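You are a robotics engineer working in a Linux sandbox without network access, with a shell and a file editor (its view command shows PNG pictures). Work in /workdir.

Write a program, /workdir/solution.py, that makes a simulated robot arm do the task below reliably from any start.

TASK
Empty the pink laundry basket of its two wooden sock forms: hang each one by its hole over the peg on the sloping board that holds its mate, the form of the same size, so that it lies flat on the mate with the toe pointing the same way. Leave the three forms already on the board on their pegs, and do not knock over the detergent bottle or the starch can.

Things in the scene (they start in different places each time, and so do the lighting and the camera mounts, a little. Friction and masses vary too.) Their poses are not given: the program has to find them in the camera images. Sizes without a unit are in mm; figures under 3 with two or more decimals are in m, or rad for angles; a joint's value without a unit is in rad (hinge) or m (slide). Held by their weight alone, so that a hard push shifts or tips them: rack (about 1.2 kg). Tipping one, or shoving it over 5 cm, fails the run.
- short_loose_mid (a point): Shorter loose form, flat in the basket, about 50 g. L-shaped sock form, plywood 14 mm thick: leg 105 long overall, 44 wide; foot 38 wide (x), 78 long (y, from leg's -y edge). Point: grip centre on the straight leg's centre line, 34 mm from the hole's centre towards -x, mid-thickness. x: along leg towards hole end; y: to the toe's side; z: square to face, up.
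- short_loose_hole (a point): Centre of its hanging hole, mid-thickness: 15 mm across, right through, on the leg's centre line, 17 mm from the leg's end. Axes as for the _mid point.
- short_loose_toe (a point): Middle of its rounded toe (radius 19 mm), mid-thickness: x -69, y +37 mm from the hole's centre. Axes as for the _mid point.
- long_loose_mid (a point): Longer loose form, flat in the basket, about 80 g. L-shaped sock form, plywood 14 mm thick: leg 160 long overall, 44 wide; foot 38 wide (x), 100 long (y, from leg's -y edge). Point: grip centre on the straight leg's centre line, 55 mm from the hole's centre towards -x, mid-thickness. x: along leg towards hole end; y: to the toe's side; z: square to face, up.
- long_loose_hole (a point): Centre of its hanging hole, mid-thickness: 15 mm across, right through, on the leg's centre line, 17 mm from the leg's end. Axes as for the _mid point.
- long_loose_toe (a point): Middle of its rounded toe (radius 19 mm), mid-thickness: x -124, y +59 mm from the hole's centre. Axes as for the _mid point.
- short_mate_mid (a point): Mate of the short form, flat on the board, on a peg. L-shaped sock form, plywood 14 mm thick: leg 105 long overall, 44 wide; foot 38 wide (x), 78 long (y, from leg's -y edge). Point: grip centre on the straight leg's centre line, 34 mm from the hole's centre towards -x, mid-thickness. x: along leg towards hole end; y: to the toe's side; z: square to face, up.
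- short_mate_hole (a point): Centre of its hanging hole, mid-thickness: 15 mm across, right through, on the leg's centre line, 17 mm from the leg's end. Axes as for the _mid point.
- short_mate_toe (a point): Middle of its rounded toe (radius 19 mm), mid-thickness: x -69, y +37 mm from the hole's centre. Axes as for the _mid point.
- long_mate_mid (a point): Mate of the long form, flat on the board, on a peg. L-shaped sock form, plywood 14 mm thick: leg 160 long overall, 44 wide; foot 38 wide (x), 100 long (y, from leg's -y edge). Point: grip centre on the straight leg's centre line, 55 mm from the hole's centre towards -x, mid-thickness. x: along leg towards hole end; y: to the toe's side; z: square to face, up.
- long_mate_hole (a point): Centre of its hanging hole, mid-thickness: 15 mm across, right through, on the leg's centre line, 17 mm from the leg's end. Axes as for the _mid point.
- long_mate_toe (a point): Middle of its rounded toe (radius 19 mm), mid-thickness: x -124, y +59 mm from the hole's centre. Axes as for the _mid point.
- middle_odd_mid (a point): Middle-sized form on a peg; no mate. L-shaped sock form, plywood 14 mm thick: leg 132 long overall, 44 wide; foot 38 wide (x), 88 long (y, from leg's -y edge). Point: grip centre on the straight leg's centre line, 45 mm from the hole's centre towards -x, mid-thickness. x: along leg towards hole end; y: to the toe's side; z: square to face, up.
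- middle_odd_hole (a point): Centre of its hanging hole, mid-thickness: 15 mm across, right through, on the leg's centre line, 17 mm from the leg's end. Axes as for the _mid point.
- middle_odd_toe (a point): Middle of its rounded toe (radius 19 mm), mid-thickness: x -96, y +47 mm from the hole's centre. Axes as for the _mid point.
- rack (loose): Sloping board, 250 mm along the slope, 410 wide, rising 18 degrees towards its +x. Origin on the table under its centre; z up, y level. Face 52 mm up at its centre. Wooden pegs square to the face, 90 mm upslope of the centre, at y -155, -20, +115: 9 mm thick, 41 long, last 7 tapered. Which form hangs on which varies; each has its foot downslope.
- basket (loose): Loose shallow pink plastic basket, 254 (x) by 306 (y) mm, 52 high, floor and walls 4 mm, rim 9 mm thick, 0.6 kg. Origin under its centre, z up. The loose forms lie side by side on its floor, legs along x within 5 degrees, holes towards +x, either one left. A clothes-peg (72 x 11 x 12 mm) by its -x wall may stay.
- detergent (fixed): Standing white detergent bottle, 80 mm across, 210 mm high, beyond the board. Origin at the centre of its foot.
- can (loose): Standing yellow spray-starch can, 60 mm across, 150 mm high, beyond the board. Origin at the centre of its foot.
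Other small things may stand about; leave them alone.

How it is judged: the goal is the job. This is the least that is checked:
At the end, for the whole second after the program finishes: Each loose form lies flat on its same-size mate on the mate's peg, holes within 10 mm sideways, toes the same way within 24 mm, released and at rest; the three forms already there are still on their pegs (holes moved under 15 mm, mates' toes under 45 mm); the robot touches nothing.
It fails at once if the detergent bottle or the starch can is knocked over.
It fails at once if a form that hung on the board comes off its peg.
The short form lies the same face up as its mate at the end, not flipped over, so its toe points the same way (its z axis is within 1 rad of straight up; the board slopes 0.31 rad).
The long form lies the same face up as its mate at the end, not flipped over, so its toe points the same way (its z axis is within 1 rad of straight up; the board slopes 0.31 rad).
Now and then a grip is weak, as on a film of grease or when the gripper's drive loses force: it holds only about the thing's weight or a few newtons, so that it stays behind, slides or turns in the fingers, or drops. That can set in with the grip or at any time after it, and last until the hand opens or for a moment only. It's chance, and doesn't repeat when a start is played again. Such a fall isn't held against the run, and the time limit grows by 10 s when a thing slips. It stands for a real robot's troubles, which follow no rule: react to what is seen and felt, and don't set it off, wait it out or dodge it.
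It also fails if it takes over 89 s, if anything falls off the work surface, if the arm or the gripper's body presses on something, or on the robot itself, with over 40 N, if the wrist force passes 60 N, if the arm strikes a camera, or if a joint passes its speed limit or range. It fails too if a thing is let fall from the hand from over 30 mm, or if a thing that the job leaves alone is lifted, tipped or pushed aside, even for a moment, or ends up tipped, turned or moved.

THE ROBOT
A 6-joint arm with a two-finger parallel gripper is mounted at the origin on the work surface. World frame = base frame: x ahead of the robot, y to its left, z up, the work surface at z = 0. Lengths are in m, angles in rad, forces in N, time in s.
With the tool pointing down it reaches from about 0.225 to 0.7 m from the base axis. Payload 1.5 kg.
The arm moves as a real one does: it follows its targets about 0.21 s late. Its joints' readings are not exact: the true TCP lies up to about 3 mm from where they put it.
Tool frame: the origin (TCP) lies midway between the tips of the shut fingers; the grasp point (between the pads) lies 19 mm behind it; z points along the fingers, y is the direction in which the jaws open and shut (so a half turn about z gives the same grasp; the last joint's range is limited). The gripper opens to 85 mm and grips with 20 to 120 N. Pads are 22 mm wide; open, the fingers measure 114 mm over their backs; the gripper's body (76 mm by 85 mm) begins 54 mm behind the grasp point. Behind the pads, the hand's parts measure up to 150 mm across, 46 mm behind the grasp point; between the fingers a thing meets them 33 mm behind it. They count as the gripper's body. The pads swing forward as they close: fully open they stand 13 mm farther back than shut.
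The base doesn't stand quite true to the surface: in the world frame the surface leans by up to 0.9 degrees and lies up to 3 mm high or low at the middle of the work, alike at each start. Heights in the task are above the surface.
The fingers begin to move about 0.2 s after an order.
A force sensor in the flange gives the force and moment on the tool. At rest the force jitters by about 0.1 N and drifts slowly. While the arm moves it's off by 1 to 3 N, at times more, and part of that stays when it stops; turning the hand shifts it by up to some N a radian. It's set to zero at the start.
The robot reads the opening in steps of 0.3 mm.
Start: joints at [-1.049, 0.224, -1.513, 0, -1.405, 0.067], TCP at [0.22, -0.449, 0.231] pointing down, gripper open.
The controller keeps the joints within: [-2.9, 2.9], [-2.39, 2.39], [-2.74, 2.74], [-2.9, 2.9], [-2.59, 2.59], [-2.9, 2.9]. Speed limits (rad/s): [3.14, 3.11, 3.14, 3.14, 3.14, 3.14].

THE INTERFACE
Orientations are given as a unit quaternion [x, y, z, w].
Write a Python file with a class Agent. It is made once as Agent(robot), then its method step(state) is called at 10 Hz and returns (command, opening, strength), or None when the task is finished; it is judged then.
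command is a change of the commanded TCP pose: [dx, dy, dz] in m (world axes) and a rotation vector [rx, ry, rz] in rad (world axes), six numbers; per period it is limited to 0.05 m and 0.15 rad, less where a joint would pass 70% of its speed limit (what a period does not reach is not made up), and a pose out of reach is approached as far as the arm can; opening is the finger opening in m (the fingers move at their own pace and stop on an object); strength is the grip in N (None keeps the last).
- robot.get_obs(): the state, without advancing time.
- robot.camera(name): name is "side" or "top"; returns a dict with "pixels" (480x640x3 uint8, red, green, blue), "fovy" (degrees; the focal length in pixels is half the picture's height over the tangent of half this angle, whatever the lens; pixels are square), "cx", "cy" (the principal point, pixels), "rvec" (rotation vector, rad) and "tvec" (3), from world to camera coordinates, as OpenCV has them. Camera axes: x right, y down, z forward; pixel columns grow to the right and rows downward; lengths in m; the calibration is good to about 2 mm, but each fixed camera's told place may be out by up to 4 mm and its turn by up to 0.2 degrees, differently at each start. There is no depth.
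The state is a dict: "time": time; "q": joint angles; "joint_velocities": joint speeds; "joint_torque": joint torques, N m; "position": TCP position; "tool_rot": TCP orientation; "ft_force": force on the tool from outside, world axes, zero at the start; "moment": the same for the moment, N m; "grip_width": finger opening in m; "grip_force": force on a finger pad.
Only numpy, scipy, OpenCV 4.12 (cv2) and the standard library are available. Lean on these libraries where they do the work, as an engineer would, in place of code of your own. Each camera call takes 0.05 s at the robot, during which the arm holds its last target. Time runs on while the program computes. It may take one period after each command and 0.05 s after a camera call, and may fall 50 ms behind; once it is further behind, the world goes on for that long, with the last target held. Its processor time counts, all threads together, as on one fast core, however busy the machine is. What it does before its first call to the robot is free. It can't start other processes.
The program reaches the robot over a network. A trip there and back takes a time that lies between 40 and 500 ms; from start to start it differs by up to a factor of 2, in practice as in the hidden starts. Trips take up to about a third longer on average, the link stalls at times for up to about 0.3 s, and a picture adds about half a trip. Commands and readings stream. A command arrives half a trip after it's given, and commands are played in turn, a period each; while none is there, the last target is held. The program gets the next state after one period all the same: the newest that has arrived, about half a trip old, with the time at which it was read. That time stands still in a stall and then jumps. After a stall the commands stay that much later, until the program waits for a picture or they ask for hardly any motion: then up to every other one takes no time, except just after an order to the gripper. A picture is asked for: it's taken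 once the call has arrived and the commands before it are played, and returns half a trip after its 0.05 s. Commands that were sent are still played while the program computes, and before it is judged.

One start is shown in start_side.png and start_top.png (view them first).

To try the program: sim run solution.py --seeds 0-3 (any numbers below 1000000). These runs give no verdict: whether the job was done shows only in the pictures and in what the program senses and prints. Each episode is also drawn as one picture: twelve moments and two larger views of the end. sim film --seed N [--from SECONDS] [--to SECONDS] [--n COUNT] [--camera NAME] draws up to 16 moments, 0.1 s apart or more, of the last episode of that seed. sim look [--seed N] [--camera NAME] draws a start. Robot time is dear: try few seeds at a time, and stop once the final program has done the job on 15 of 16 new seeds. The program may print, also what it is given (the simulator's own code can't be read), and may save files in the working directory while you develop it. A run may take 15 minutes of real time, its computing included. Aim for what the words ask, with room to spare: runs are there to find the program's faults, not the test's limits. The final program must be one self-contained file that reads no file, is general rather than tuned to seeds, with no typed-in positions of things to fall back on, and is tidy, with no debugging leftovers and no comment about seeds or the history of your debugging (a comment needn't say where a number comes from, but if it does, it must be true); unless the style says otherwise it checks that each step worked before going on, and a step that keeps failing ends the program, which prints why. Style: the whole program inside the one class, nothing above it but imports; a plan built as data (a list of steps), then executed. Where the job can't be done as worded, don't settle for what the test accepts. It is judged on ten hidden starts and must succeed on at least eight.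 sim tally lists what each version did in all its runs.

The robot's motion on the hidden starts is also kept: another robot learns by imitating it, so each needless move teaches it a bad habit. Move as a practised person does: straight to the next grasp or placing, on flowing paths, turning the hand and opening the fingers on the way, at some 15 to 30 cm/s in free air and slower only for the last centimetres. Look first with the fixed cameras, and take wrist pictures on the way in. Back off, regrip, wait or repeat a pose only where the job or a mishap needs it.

View /workdir/start_side.png

View /workdir/start_top.png

```bash
cd /workdir; ls -la; sim --help; sim run --help; sim look --help; sim film --help; nproc; python3 -c "import cv2,scipy,numpy;print(cv2.__version__,scipy.__version__,numpy.__version__)"
```

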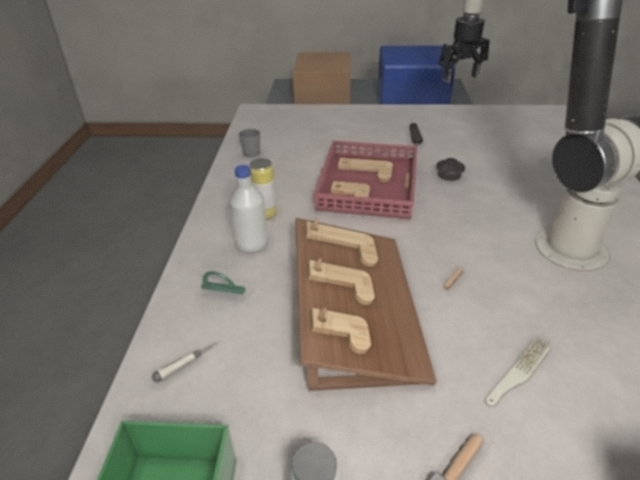

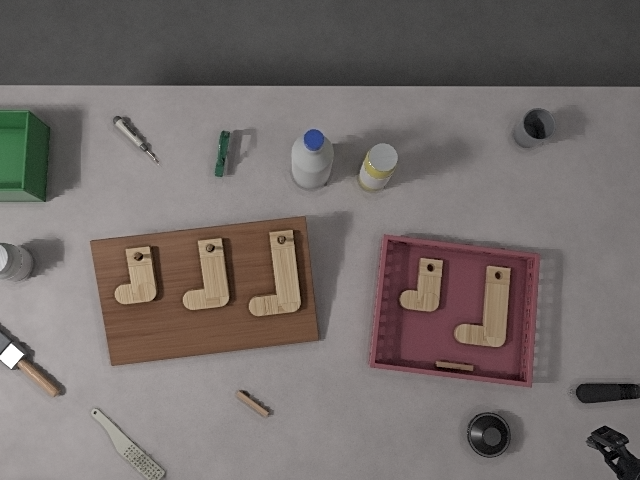

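```text
total 732
drwxr-xr-x  3 agent agent   4096 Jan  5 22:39 .
drwxr-xr-x 23 root  root    4096 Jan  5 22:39 ..
drwxr-xr-x  2 agent agent   4096 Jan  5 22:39 pics
-rw-r--r--  1 agent agent 352659 Jan  1  1970 start_side.png
-rw-r--r--  1 agent agent 378322 Jan  1  1970 start_top.png
usage: sim [-h] {run,look,film,tally} ...

positional arguments:
  {run,look,film,tally}

options:
  -h, --help            show this help message and exit
usage: sim run [-h] [--seeds SEEDS] [--film] program

positional arguments:
  program

options:
  -h, --help     show this help message and exit
  --seeds SEEDS
  --film
usage: sim look [-h] [--seed SEED] [--camera CAMERA]

options:
  -h, --help       show this help message and exit
  --seed SEED
  --camera CAMERA
usage: sim film [-h] [--seed SEED] [--from START] [--to STOP] [--n N]
                [--camera CAMERA]

options:
  -h, --help       show this help message and exit
  --seed SEED
  --from START
  --to STOP
  --n N
  --camera CAMERA
4
4.12.0 1.16.1 2.3.5
```

```bash
cd /workdir; mkdir -p data; cat > grab.py <<'E'
import numpy as np, pickle, os, time
class Agent:
    def __init__(s, robot):
        s.r=robot
    def step(s, st):
        d={'st':st}
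        for n in ('top','side'):
            d[n]=[s.r.camera(n) for _ in range(3)]
        print(st, s.r.get_obs()['time'])
        for n in ('top','side'): print({k:v for k,v in d[n][0].items() if k!='pixels'})
        fn='/workdir/data/g_%d.pkl'%time.time_ns(); print(fn)
        pickle.dump(d,open(fn,'wb'))
        return None
E
time sim run grab.py --seeds 0-5; ls data pics; sim look --seed 7; sim tally
```

```text
seed 0: ran (2.3 s)
  peaks (forces smoothed over 0.04 s; joint_speed as a share of its limit): {'wrist_N': 0.01, 'joint_speed': 0.0}
  printed:
    {'time': 0.0, 'q': array([-1.04940159e+00,  2.24351295e-01, -1.51386561e+00,  1.15459012e-04,
           -1.40460447e+00,  6.65844448e-02]), 'joint_velocities': array([ 3.77465926e-04, -3.09869705e-04, -7.33634768e-04, -4.21495392e-04,
           -1.37126342e-03, -4.19839255e-05]), 'joint_torque': array([-7.60687787e-02, -2.49372604e+01,  1.70600586e+01, -5.87294173e-01,
            2.24919327e-02,  3.19451950e-03]), 'position': array([ 0.21951413, -0.44893721,  0.23072253]), 'tool_rot': array([ 8.48314249e-01, -5.29492733e-01, -5.14800713e-04, -3.40089435e-04]), 'ft_force': array([0., 0., 0.]), 'moment': array([-5.06505935e-05, -7.12670032e-04,  4.31101514e-04]), 'grip_force': 0.0, 'grip_width': 0.085362} 0.9583
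    {'fovy': 43.860570760918264, 'cx': 310.396622458338, 'cy': 237.4838973998836, 'rvec': array([ 2.13160063, -2.14585183,  0.15121577]), 'tvec': array([0.01950048, 0.61609919, 1.12997443])}
    {'fovy': 51.86625003996818, 'cx': 317.0276168918456, 'cy': 228.20811792617508, 'rvec': array([ 0.15524372, -2.77885941,  1.39261041]), 'tvec': array([0.61026831, 0.10150762, 1.16269348])}
    /workdir/data/g_1799213667338069587.pkl
seed 1: ran (2.78 s)
  peaks (forces smoothed over 0.04 s; joint_speed as a share of its limit): {'wrist_N': 0.01, 'joint_speed': 0.0}
  printed:
    {'time': 0.0, 'q': array([-1.04939430e+00,  2.24357978e-01, -1.51387578e+00,  1.08200384e-04,
           -1.40460241e+00,  6.66037331e-02]), 'joint_velocities': array([-1.89869185e-04,  9.00619819e-05, -6.12631969e-04, -1.14191607e-04,
            2.07453104e-04,  6.73862699e-04]), 'joint_torque': array([-7.43203068e-02, -2.49478334e+01,  1.70640492e+01, -5.86096769e-01,
            3.14017564e-02,  7.47779747e-03]), 'position': array([ 0.21951381, -0.44893378,  0.23071527]), 'tool_rot': array([ 8.48311388e-01, -5.29497308e-01, -5.23015193e-04, -3.40417068e-04]), 'ft_force': array([0., 0., 0.]), 'moment': array([0.00826025, 0.00550652, 0.00311255]), 'grip_force': 0.0, 'grip_width': 0.085362} 1.4167
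    {'fovy': 43.860570760918264, 'cx': 310.396622458338, 'cy': 237.4838973998836, 'rvec': array([ 2.10985091, -2.1550668 ,  0.15615818]), 'tvec': array([0.04089685, 0.61401976, 1.14940757])}
    {'fovy': 51.86625003996818, 'cx': 317.0276168918456, 'cy': 228.20811792617508, 'rvec': array([ 0.09148032, -2.77343415,  1.37194851]), 'tvec': array([0.61123021, 0.06686838, 1.1854026 ])}
    /workdir/data/g_1799213667996973588.pkl
seed 2: ran (2.93 s)
  peaks (forces smoothed over 0.04 s; joint_speed as a share of its limit): {'wrist_N': 0.01, 'joint_speed': 0.0}
  printed:
    {'time': 0.0, 'q': array([-1.04938448e+00,  2.24358228e-01, -1.51387109e+00,  1.14778991e-04,
           -1.40461034e+00,  6.66095835e-02]), 'joint_velocities': array([-0.00029218, -0.00042216,  0.00060966,  0.00021596, -0.00019007,
           -0.00064524]), 'joint_torque': array([-7.60398134e-02, -2.49549407e+01,  1.70597435e+01, -5.87454910e-01,
            2.32235488e-02, -5.83864132e-03]), 'position': array([ 0.21951959, -0.44893   ,  0.23071681]), 'tool_rot': array([ 8.48312148e-01, -5.29496088e-01, -5.23027307e-04, -3.44097034e-04]), 'ft_force': array([0., 0., 0.]), 'moment': array([-0.0001268 ,  0.00120003,  0.00090494]), 'grip_force': 0.0, 'grip_width': 0.085362} 1.575
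    {'fovy': 43.860570760918264, 'cx': 310.396622458338, 'cy': 237.4838973998836, 'rvec': array([ 2.16526186, -2.1307276 ,  0.18108013]), 'tvec': array([0.00640552, 0.6188397 , 1.15498944])}
    {'fovy': 51.86625003996818, 'cx': 317.0276168918456, 'cy': 228.20811792617508, 'rvec': array([ 0.15730888, -2.77640741,  1.36770654]), 'tvec': array([0.62286903, 0.10132993, 1.19128949])}
    /workdir/data/g_1799213668604614153.pkl
seed 3: ran (2.62 s)
  peaks (forces smoothed over 0.04 s; joint_speed as a share of its limit): {'wrist_N': 0.01, 'joint_speed': 0.0}
  printed:
    {'time': 0.0, 'q': array([-1.04939155e+00,  2.24356916e-01, -1.51387837e+00,  1.13950279e-04,
           -1.40459260e+00,  6.65998908e-02]), 'joint_velocities': array([-0.00042729,  0.00035535,  0.00017773,  0.00037927, -0.00084926,
           -0.00045258]), 'joint_torque': array([-8.27882035e-02, -2.49668816e+01,  1.70579271e+01, -5.78409114e-01,
            2.70283511e-02, -1.18691958e-03]), 'position': array([ 0.21951757, -0.44893407,  0.23071444]), 'tool_rot': array([ 8.48312881e-01, -5.29494921e-01, -5.18025529e-04, -3.40962529e-04]), 'ft_force': array([0., 0., 0.]), 'moment': array([-0.00650284,  0.00101852,  0.00495728]), 'grip_force': 0.0, 'grip_width': 0.085362} 1.2583
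    {'fovy': 43.860570760918264, 'cx': 310.396622458338, 'cy': 237.4838973998836, 'rvec': array([ 2.17017573, -2.12328614,  0.11043243]), 'tvec': array([0.03020641, 0.59831446, 1.17117852])}
    {'fovy': 51.86625003996818, 'cx': 317.0276168918456, 'cy': 228.20811792617508, 'rvec': array([ 0.14413009, -2.7556565 ,  1.42584037]), 'tvec': array([0.59463047, 0.11313157, 1.17826371])}
    /workdir/data/g_1799213667975852373.pkl
seed 4: ran (2.28 s)
  peaks (forces smoothed over 0.04 s; joint_speed as a share of its limit): {'wrist_N': 0.01, 'joint_speed': 0.0}
  printed:
    {'time': 0.0, 'q': array([-1.04939258e+00,  2.24358285e-01, -1.51387315e+00,  1.19797468e-04,
           -1.40460089e+00,  6.65993937e-02]), 'joint_velocities': array([-0.00012245,  0.00013971, -0.00014541, -0.00044625, -0.00106585,
            0.00015317]), 'joint_torque': array([-7.74459561e-02, -2.49611966e+01,  1.70578909e+01, -5.84257464e-01,
            1.60127842e-02, -4.44285897e-03]), 'position': array([ 0.21951832, -0.44893283,  0.23071569]), 'tool_rot': array([ 8.48312483e-01, -5.29495555e-01, -5.18621612e-04, -3.44552067e-04]), 'ft_force': array([0., 0., 0.]), 'moment': array([ 0.00115355, -0.00215753,  0.01009617]), 'grip_force': 0.0, 'grip_width': 0.085362} 0.95
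    {'fovy': 43.860570760918264, 'cx': 310.396622458338, 'cy': 237.4838973998836, 'rvec': array([ 2.13681019, -2.1133254 ,  0.14362671]), 'tvec': array([0.02750545, 0.61868688, 1.15186816])}
    {'fovy': 51.86625003996818, 'cx': 317.0276168918456, 'cy': 228.20811792617508, 'rvec': array([ 0.07993339, -2.80653129,  1.37393738]), 'tvec': array([0.58865269, 0.08777688, 1.19111926])}
    /workdir/data/g_1799213674228300685.pkl
seed 5: ran (2.69 s)
  peaks (forces smoothed over 0.04 s; joint_speed as a share of its limit): {'wrist_N': 0.01, 'joint_speed': 0.0}
  printed:
    {'time': 0.0, 'q': array([-1.04939101e+00,  2.24350553e-01, -1.51387505e+00,  1.02829741e-04,
           -1.40459950e+00,  6.65902309e-02]), 'joint_velocities': array([ 1.90141811e-04,  8.11285162e-04, -3.12025298e-04, -8.12293887e-04,
           -4.34336510e-04, -5.48832530e-05]), 'joint_torque': array([-7.66484178e-02, -2.49759743e+01,  1.70498150e+01, -5.80541198e-01,
            1.38487397e-02,  3.72313727e-03]), 'position': array([ 0.21951459, -0.44893512,  0.23071952]), 'tool_rot': array([ 8.48316074e-01, -5.29489808e-01, -5.19384471e-04, -3.35474142e-04]), 'ft_force': array([0., 0., 0.]), 'moment': array([-0.00971646, -0.00341739, -0.00082895]), 'grip_force': 0.0, 'grip_width': 0.085362} 1.3417
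    {'fovy': 43.860570760918264, 'cx': 310.396622458338, 'cy': 237.4838973998836, 'rvec': array([ 2.13291985, -2.16375323,  0.16334608]), 'tvec': array([0.02743041, 0.60651616, 1.14820609])}
    {'fovy': 51.86625003996818, 'cx': 317.0276168918456, 'cy': 228.20811792617508, 'rvec': array([ 0.09991371, -2.75542472,  1.39043185]), 'tvec': array([0.60575523, 0.091972  , 1.1798794 ])}
    /workdir/data/g_1799213675482910533.pkl
6 run
data:
g_1799213667338069587.pkl
g_1799213667975852373.pkl
g_1799213667996973588.pkl
g_1799213668604614153.pkl
g_1799213674228300685.pkl
g_1799213675482910533.pkl

pics:
picture: /workdir/pics/look_1.png
version 1, grab.py: 6 runs, on seeds 0-5; peak wrist force 0 N, highest fall 0 mm, largest shift of a thing to be left alone 0 mm
The program as it stands hasn't run.

real	0m16.381s
user	0m0.036s
sys	0m0.000s
```

```bash
cd /workdir; cd data; mv g_1799213667338069587.pkl s0.pkl; mv g_1799213667996973588.pkl s1.pkl; mv g_1799213668604614153.pkl s2.pkl; mv g_1799213667975852373.pkl s3.pkl; mv g_1799213674228300685.pkl s4.pkl; mv g_1799213675482910533.pkl s5.pkl; cd ..
cat > v.py <<'E'
import pickle,cv2,numpy as np
D=[pickle.load(open(f'data/s{i}.pkl','rb')) for i in range(6)]
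for n in('top','side'):
    im=[d[n][0]['pixels'][...,::-1] for d in D]
    cv2.imwrite(f'pics/all_{n}.png',np.vstack([np.hstack(im[:3]),np.hstack(im[3:])]))
    for d in D:
        c=d[n][0];R=cv2.Rodrigues(c['rvec'])[0];print(n,-R.T@c['tvec'],np.std(d[n][0]['pixels'].astype(float)-d[n][1]['pixels'])/1.41)
a=cv2.resize(D[0]['top'][0]['pixels'][200:400,80:560,::-1],None,fx=4,fy=4,interpolation=cv2.INTER_CUBIC)
cv2.imwrite('pics/zt.png',a)
a=cv2.resize(D[0]['side'][0]['pixels'][130:400,270:460,::-1],None,fx=5,fy=5,interpolation=cv2.INTER_CUBIC)
cv2.imwrite('pics/zs.png',a)
E
python3 v.py
```

View /workdir/pics/all_top.png

View /workdir/pics/all_side.png

View /workdir/pics/zt.png

View /workdir/pics/zs.png

```text
top [0.43962206 0.00485237 1.20975601] 1.4391764775494307
top [0.42468793 0.01439785 1.23258405] 1.5368079536597297
top [0.43437771 0.03227179 1.23583119] 1.617916492215567
top [0.44764535 0.01533465 1.23690348] 1.4924937310254587
top [0.42535195 0.00153524 1.23669059] 1.5119044415933711
top [0.43356557 0.02699656 1.22404395] 1.6221897035075272
side [0.53222221 0.92923221 0.76671661] 1.4519102252506535
side [0.5317948  0.94359831 0.78106952] 1.4552354436357309
side [0.52760762 0.94604104 0.80252151] 1.4073694480542078
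side [0.51181299 0.95117018 0.76681957] 1.4179421396883611
side [0.54758224 0.91697273 0.79517077] 1.4912752179256845
side [0.51593907 0.9404313  0.78543586] 1.4260384269390585
```

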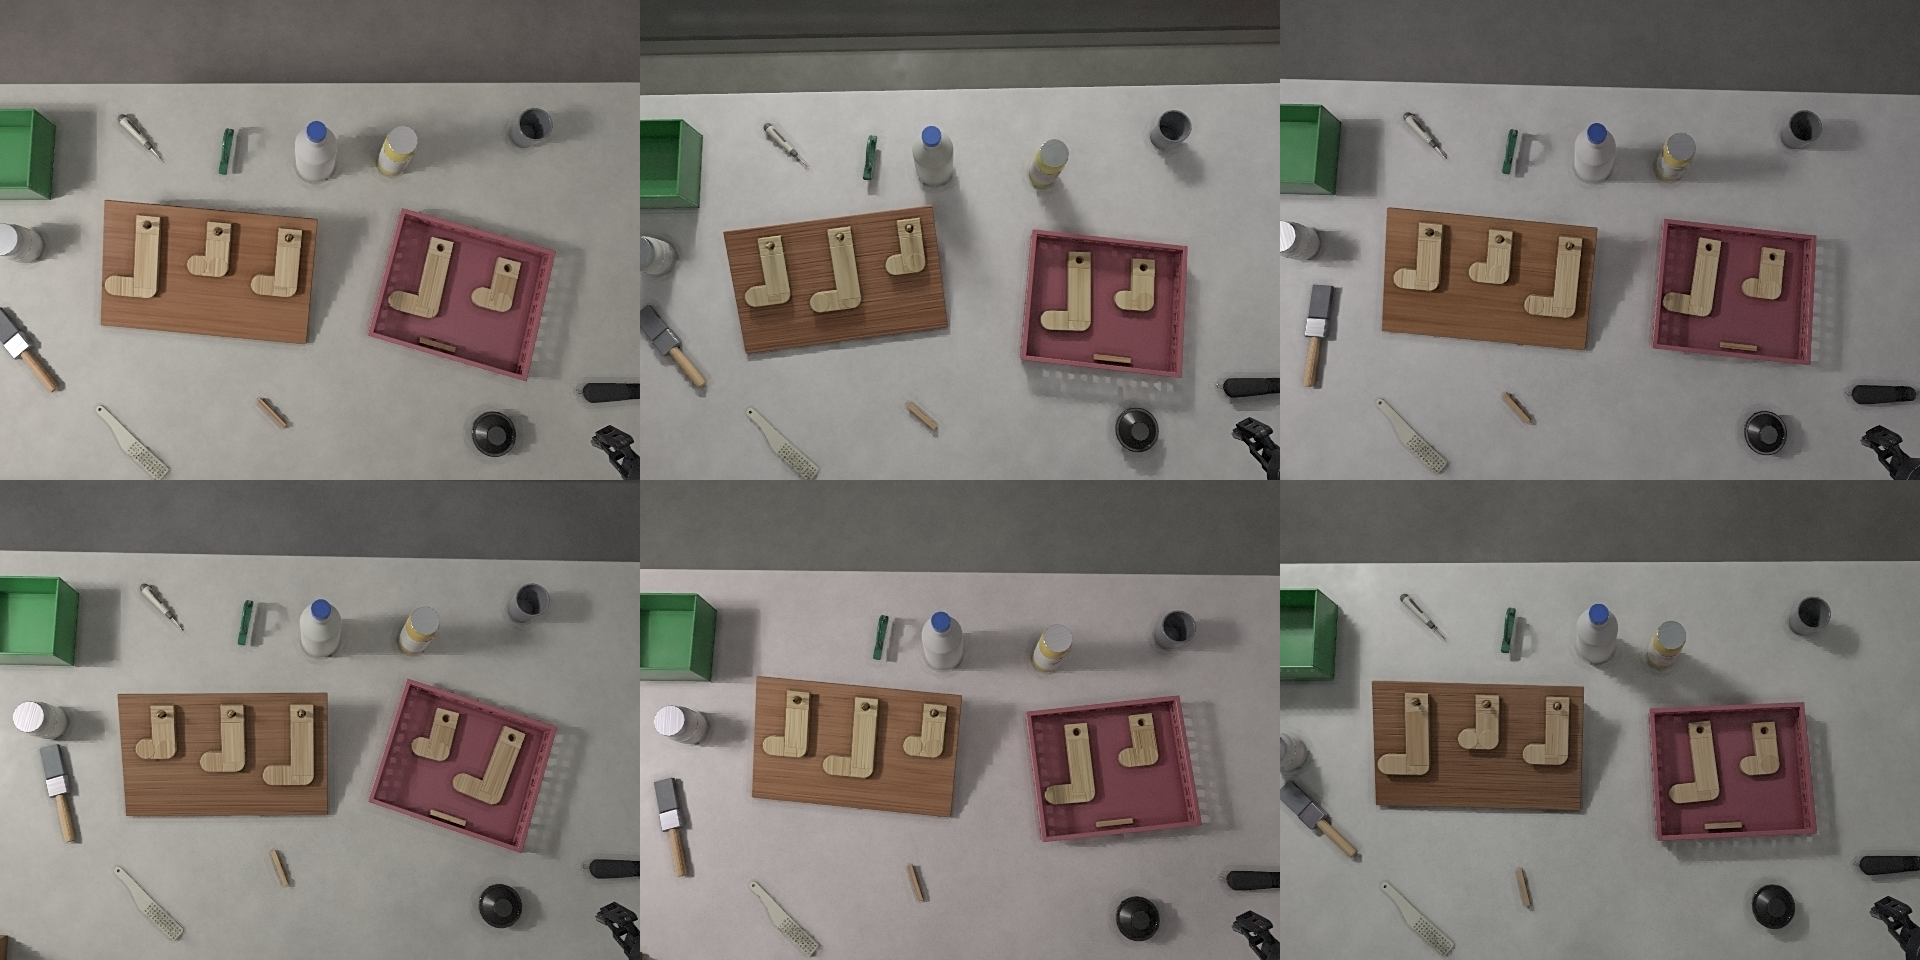

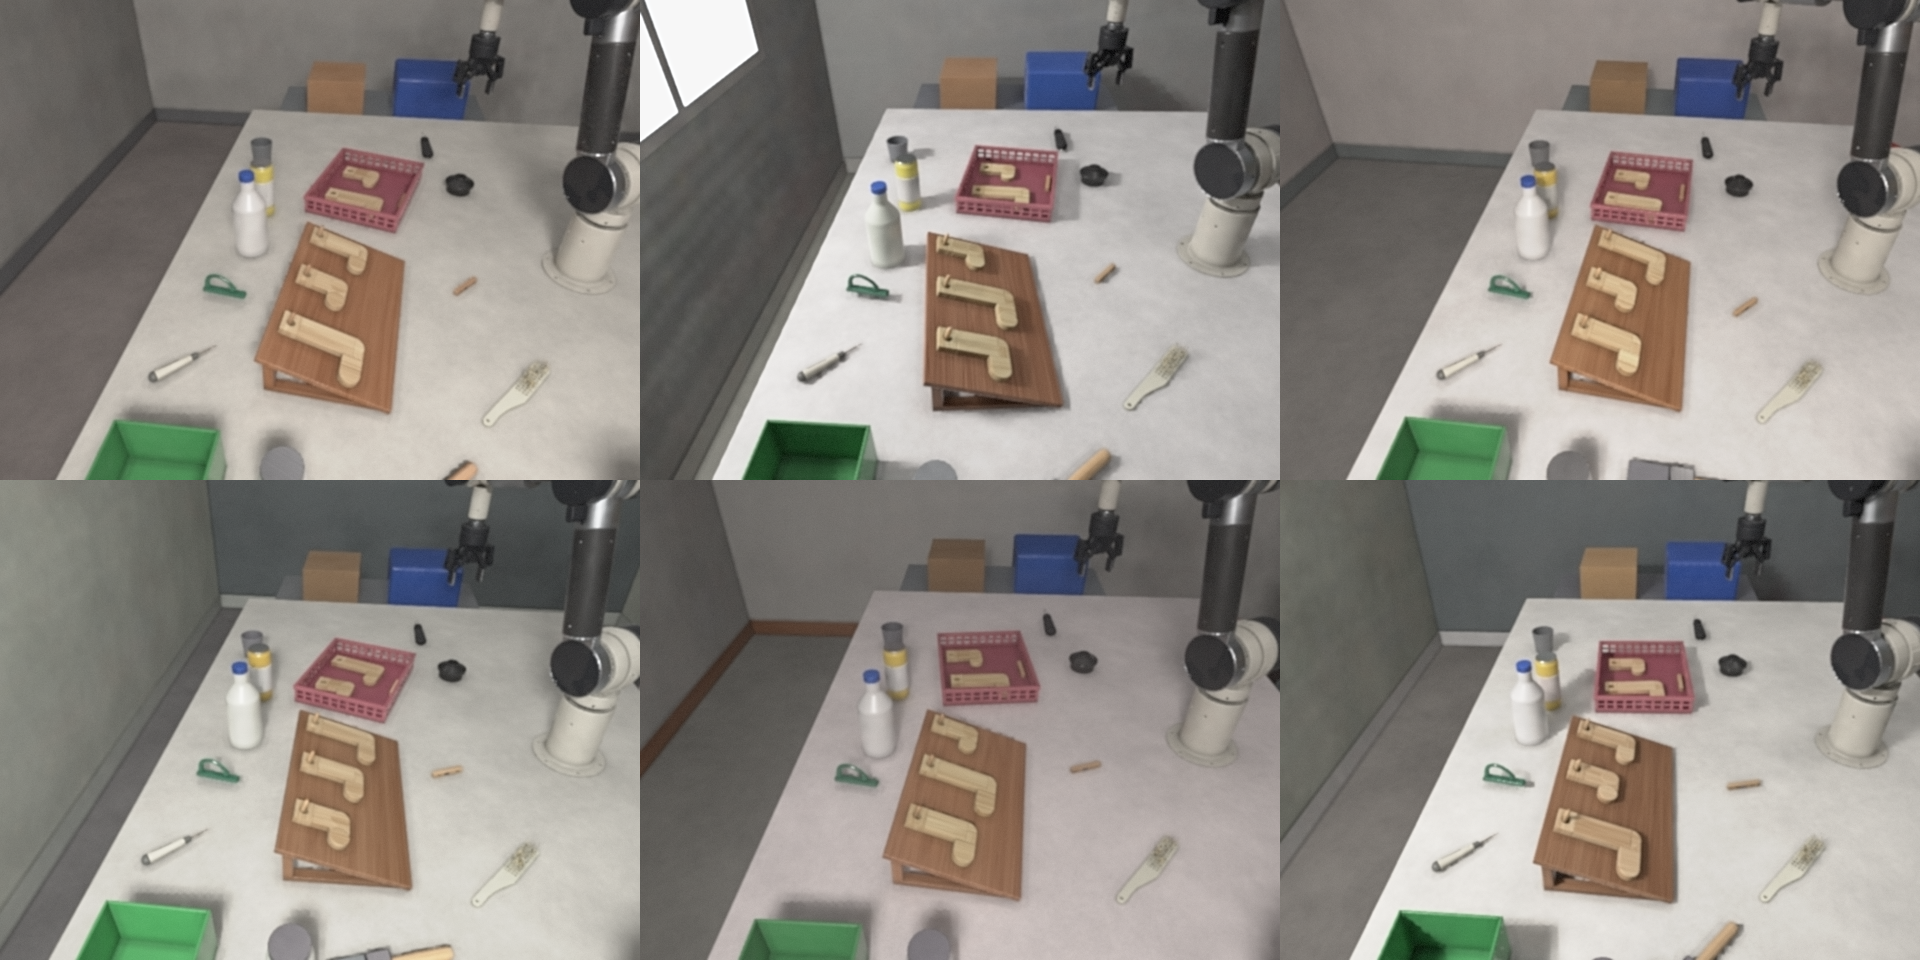

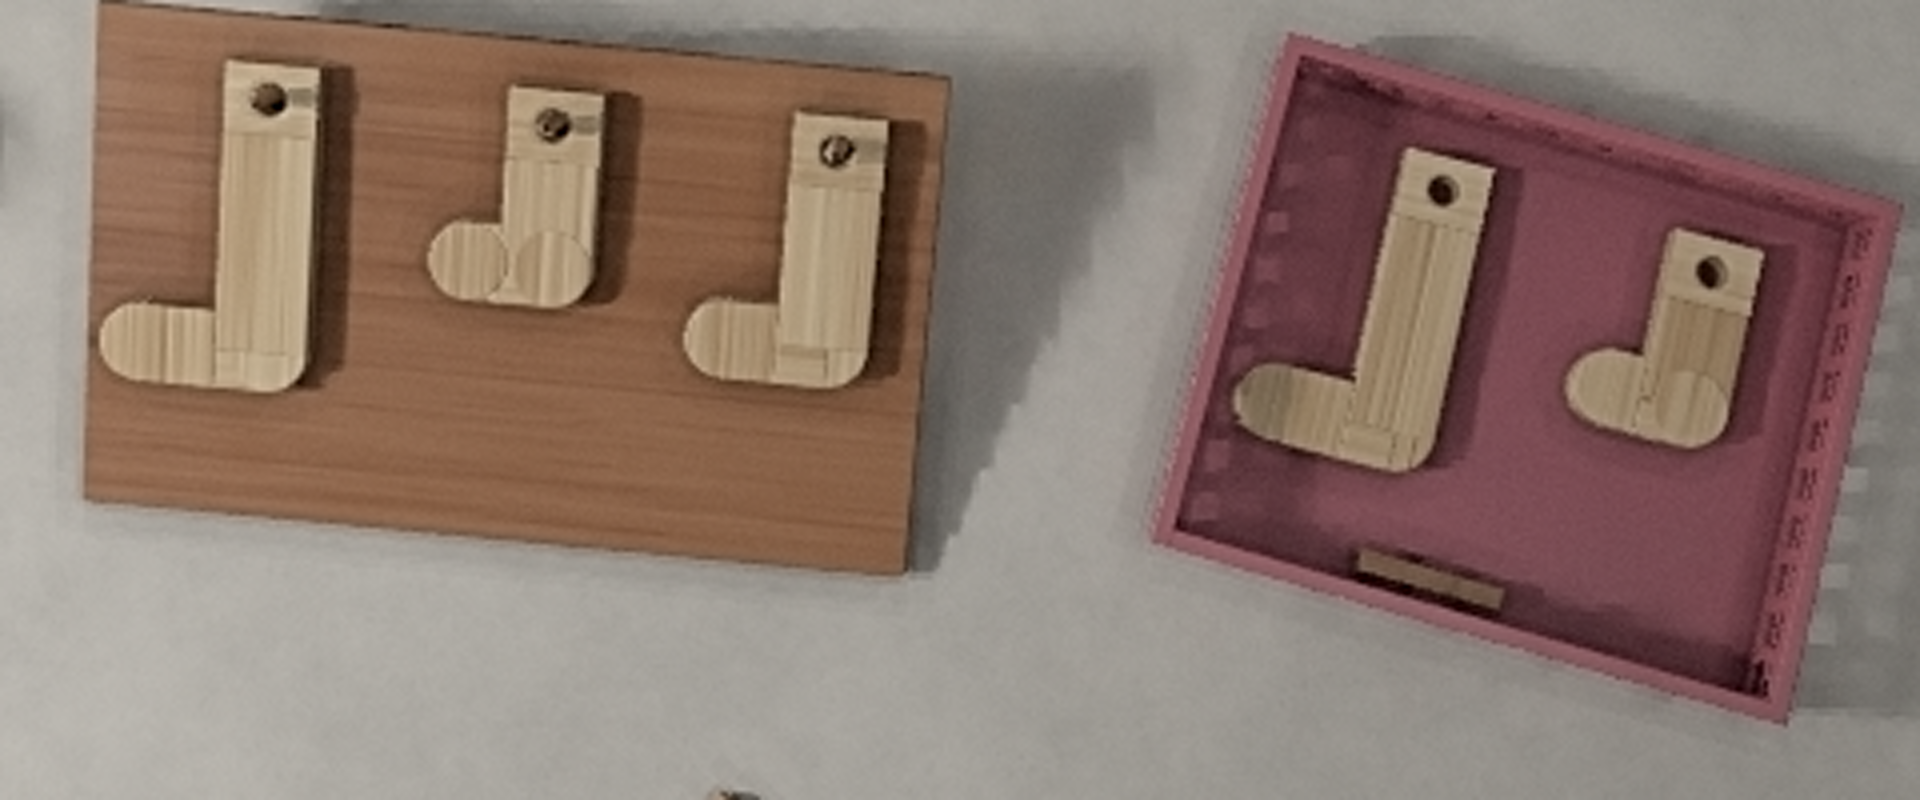

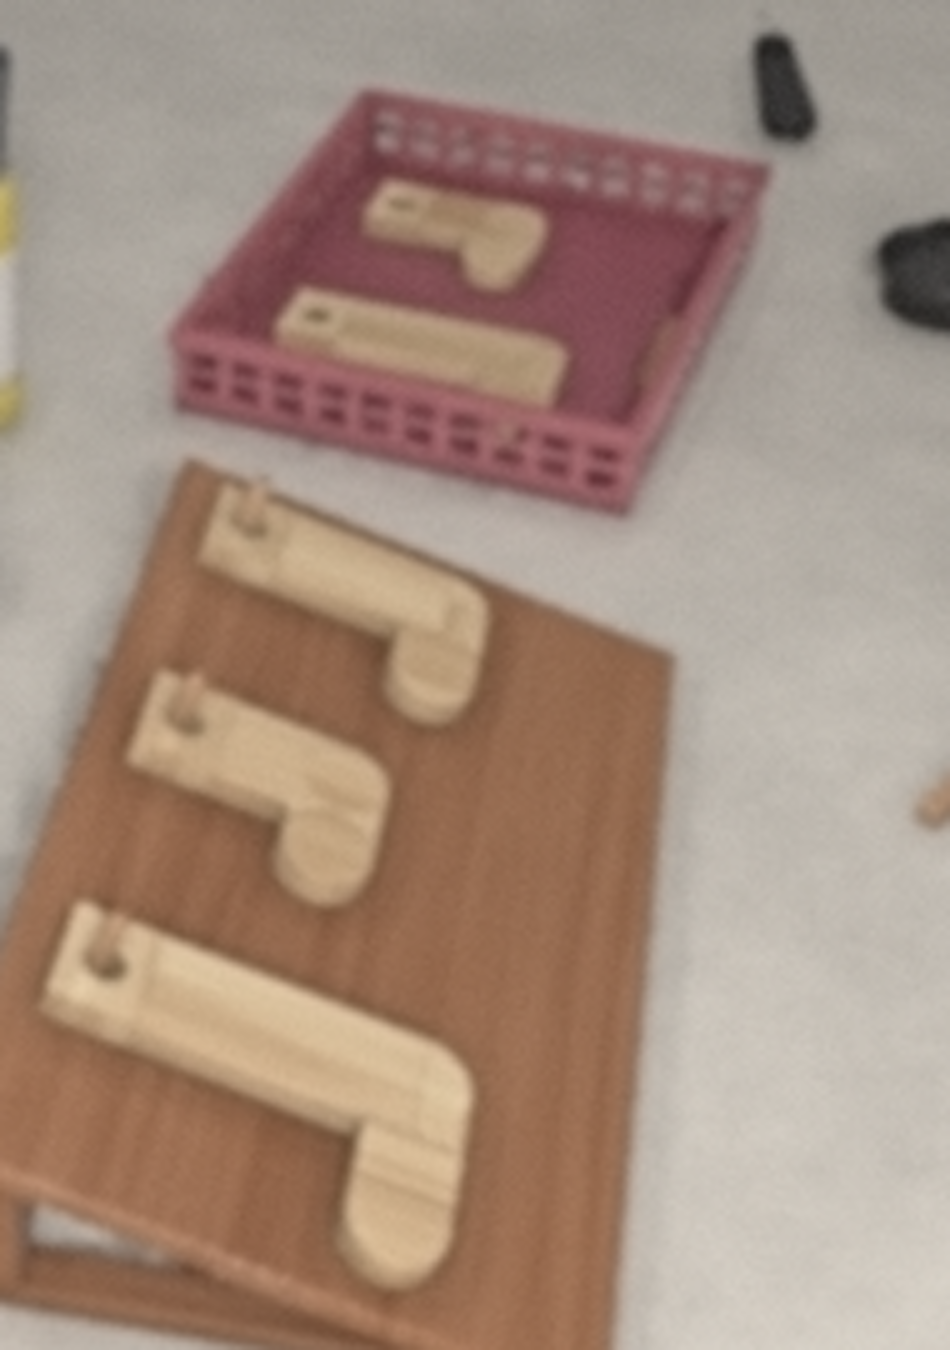

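```bash
cd /workdir; cat > v.py <<'E'
import pickle,cv2,numpy as np
D=[pickle.load(open(f'data/s{i}.pkl','rb')) for i in range(6)]
for n in('top','side'):
    im=[]
    for d in D:
        p=d[n][0]['pixels'].astype(np.float32)
        g=cv2.GaussianBlur(p,(0,0),0.7)
        c=g[140:460:4,140:560:4].reshape(-1,3); c=c[np.ptp(c,axis=1)<0.15*c.max(1)]; w=np.median(c,0)
        h=cv2.cvtColor(g/w,cv2.COLOR_RGB2HSV); H,S,V=cv2.split(h)
        wood=(H>30)&(H<60)&(S>.17)&(S<.6)&(V>.35)
        br=(H>8)&(H<=30)&(S>.3)
        print(n,w.round(),np.percentile(h[wood],[10,50,90],axis=0).T.round(2).tolist(),np.percentile(h[br],[10,50,90],axis=0).T.round(2).tolist()) if 0 else print(n,w.round(),*np.percentile(h[wood],[10,50,90],axis=0).T.round(2),*np.percentile(h[br],[10,50,90],axis=0).T.round(2))
        o=(p[...,::-1]*.5).astype(np.uint8);o[wood]=(0,255,255);o[br]=(255,0,0);im.append(o)
    cv2.imwrite(f'pics/all_{n}.png',np.vstack([np.hstack(im[:3]),np.hstack(im[3:])]))
E
python3 v.py
```

View /workdir/pics/all_top.png

View /workdir/pics/all_side.png

```text
top [153. 150. 143.] [31.79 34.26 36.71] [0.22 0.25 0.3 ] [0.93 1.1  1.22] [21.81 22.89 24.27] [0.36 0.43 0.48] [0.62 0.88 0.95]
top [156. 154. 151.] [33.25 40.54 42.98] [0.25 0.28 0.34] [0.72 0.93 1.03] [21.91 22.62 23.74] [0.42 0.46 0.49] [0.52 0.66 0.73]
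top [135. 132. 132.] [32.22 37.31 39.51] [0.25 0.29 0.35] [0.77 1.07 1.19] [24.92 25.71 26.57] [0.43 0.49 0.54] [0.54 0.8  0.88]
top [149. 146. 140.] [31.15 33.6  35.69] [0.23 0.27 0.32] [0.79 1.01 1.12] [23.2  23.92 25.07] [0.36 0.4  0.44] [0.54 0.79 0.87]
top [150. 142. 141.] [33.1  42.07 46.32] [0.24 0.28 0.38] [0.73 1.   1.15] [25.12 25.97 26.84] [0.38 0.42 0.46] [0.57 0.83 0.91]
top [136. 136. 132.] [31.08 32.56 34.01] [0.25 0.29 0.34] [0.84 0.98 1.04] [22.74 23.68 25.17] [0.39 0.43 0.49] [0.45 0.67 0.75]
side [185. 179. 170.] [31.15 33.61 36.97] [0.22 0.26 0.29] [0.93 1.07 1.16] [22.06 22.56 25.93] [0.34 0.42 0.44] [0.72 0.79 0.86]
side [200. 196. 194.] [32.15 39.04 42.98] [0.24 0.27 0.36] [0.63 0.88 1.  ] [21.36 22.31 27.28] [0.35 0.41 0.44] [0.48 0.64 0.71]
side [197. 190. 184.] [30.27 35.   39.17] [0.25 0.29 0.37] [0.63 0.96 1.09] [24.67 25.37 27.58] [0.36 0.44 0.46] [0.66 0.74 0.82]
side [194. 191. 182.] [30.84 33.09 38.19] [0.23 0.27 0.31] [0.87 0.99 1.09] [23.37 24.1  28.35] [0.32 0.39 0.41] [0.66 0.73 0.81]
side [171. 162. 159.] [31.12 38.09 45.09] [0.24 0.27 0.34] [0.58 0.9  1.1 ] [23.54 25.49 26.89] [0.33 0.37 0.39] [0.41 0.78 0.86]
side [206. 202. 195.] [30.68 31.38 33.29] [0.25 0.29 0.36] [0.67 0.88 0.97] [22.96 23.64 25.89] [0.34 0.4  0.42] [0.58 0.64 0.72]
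```

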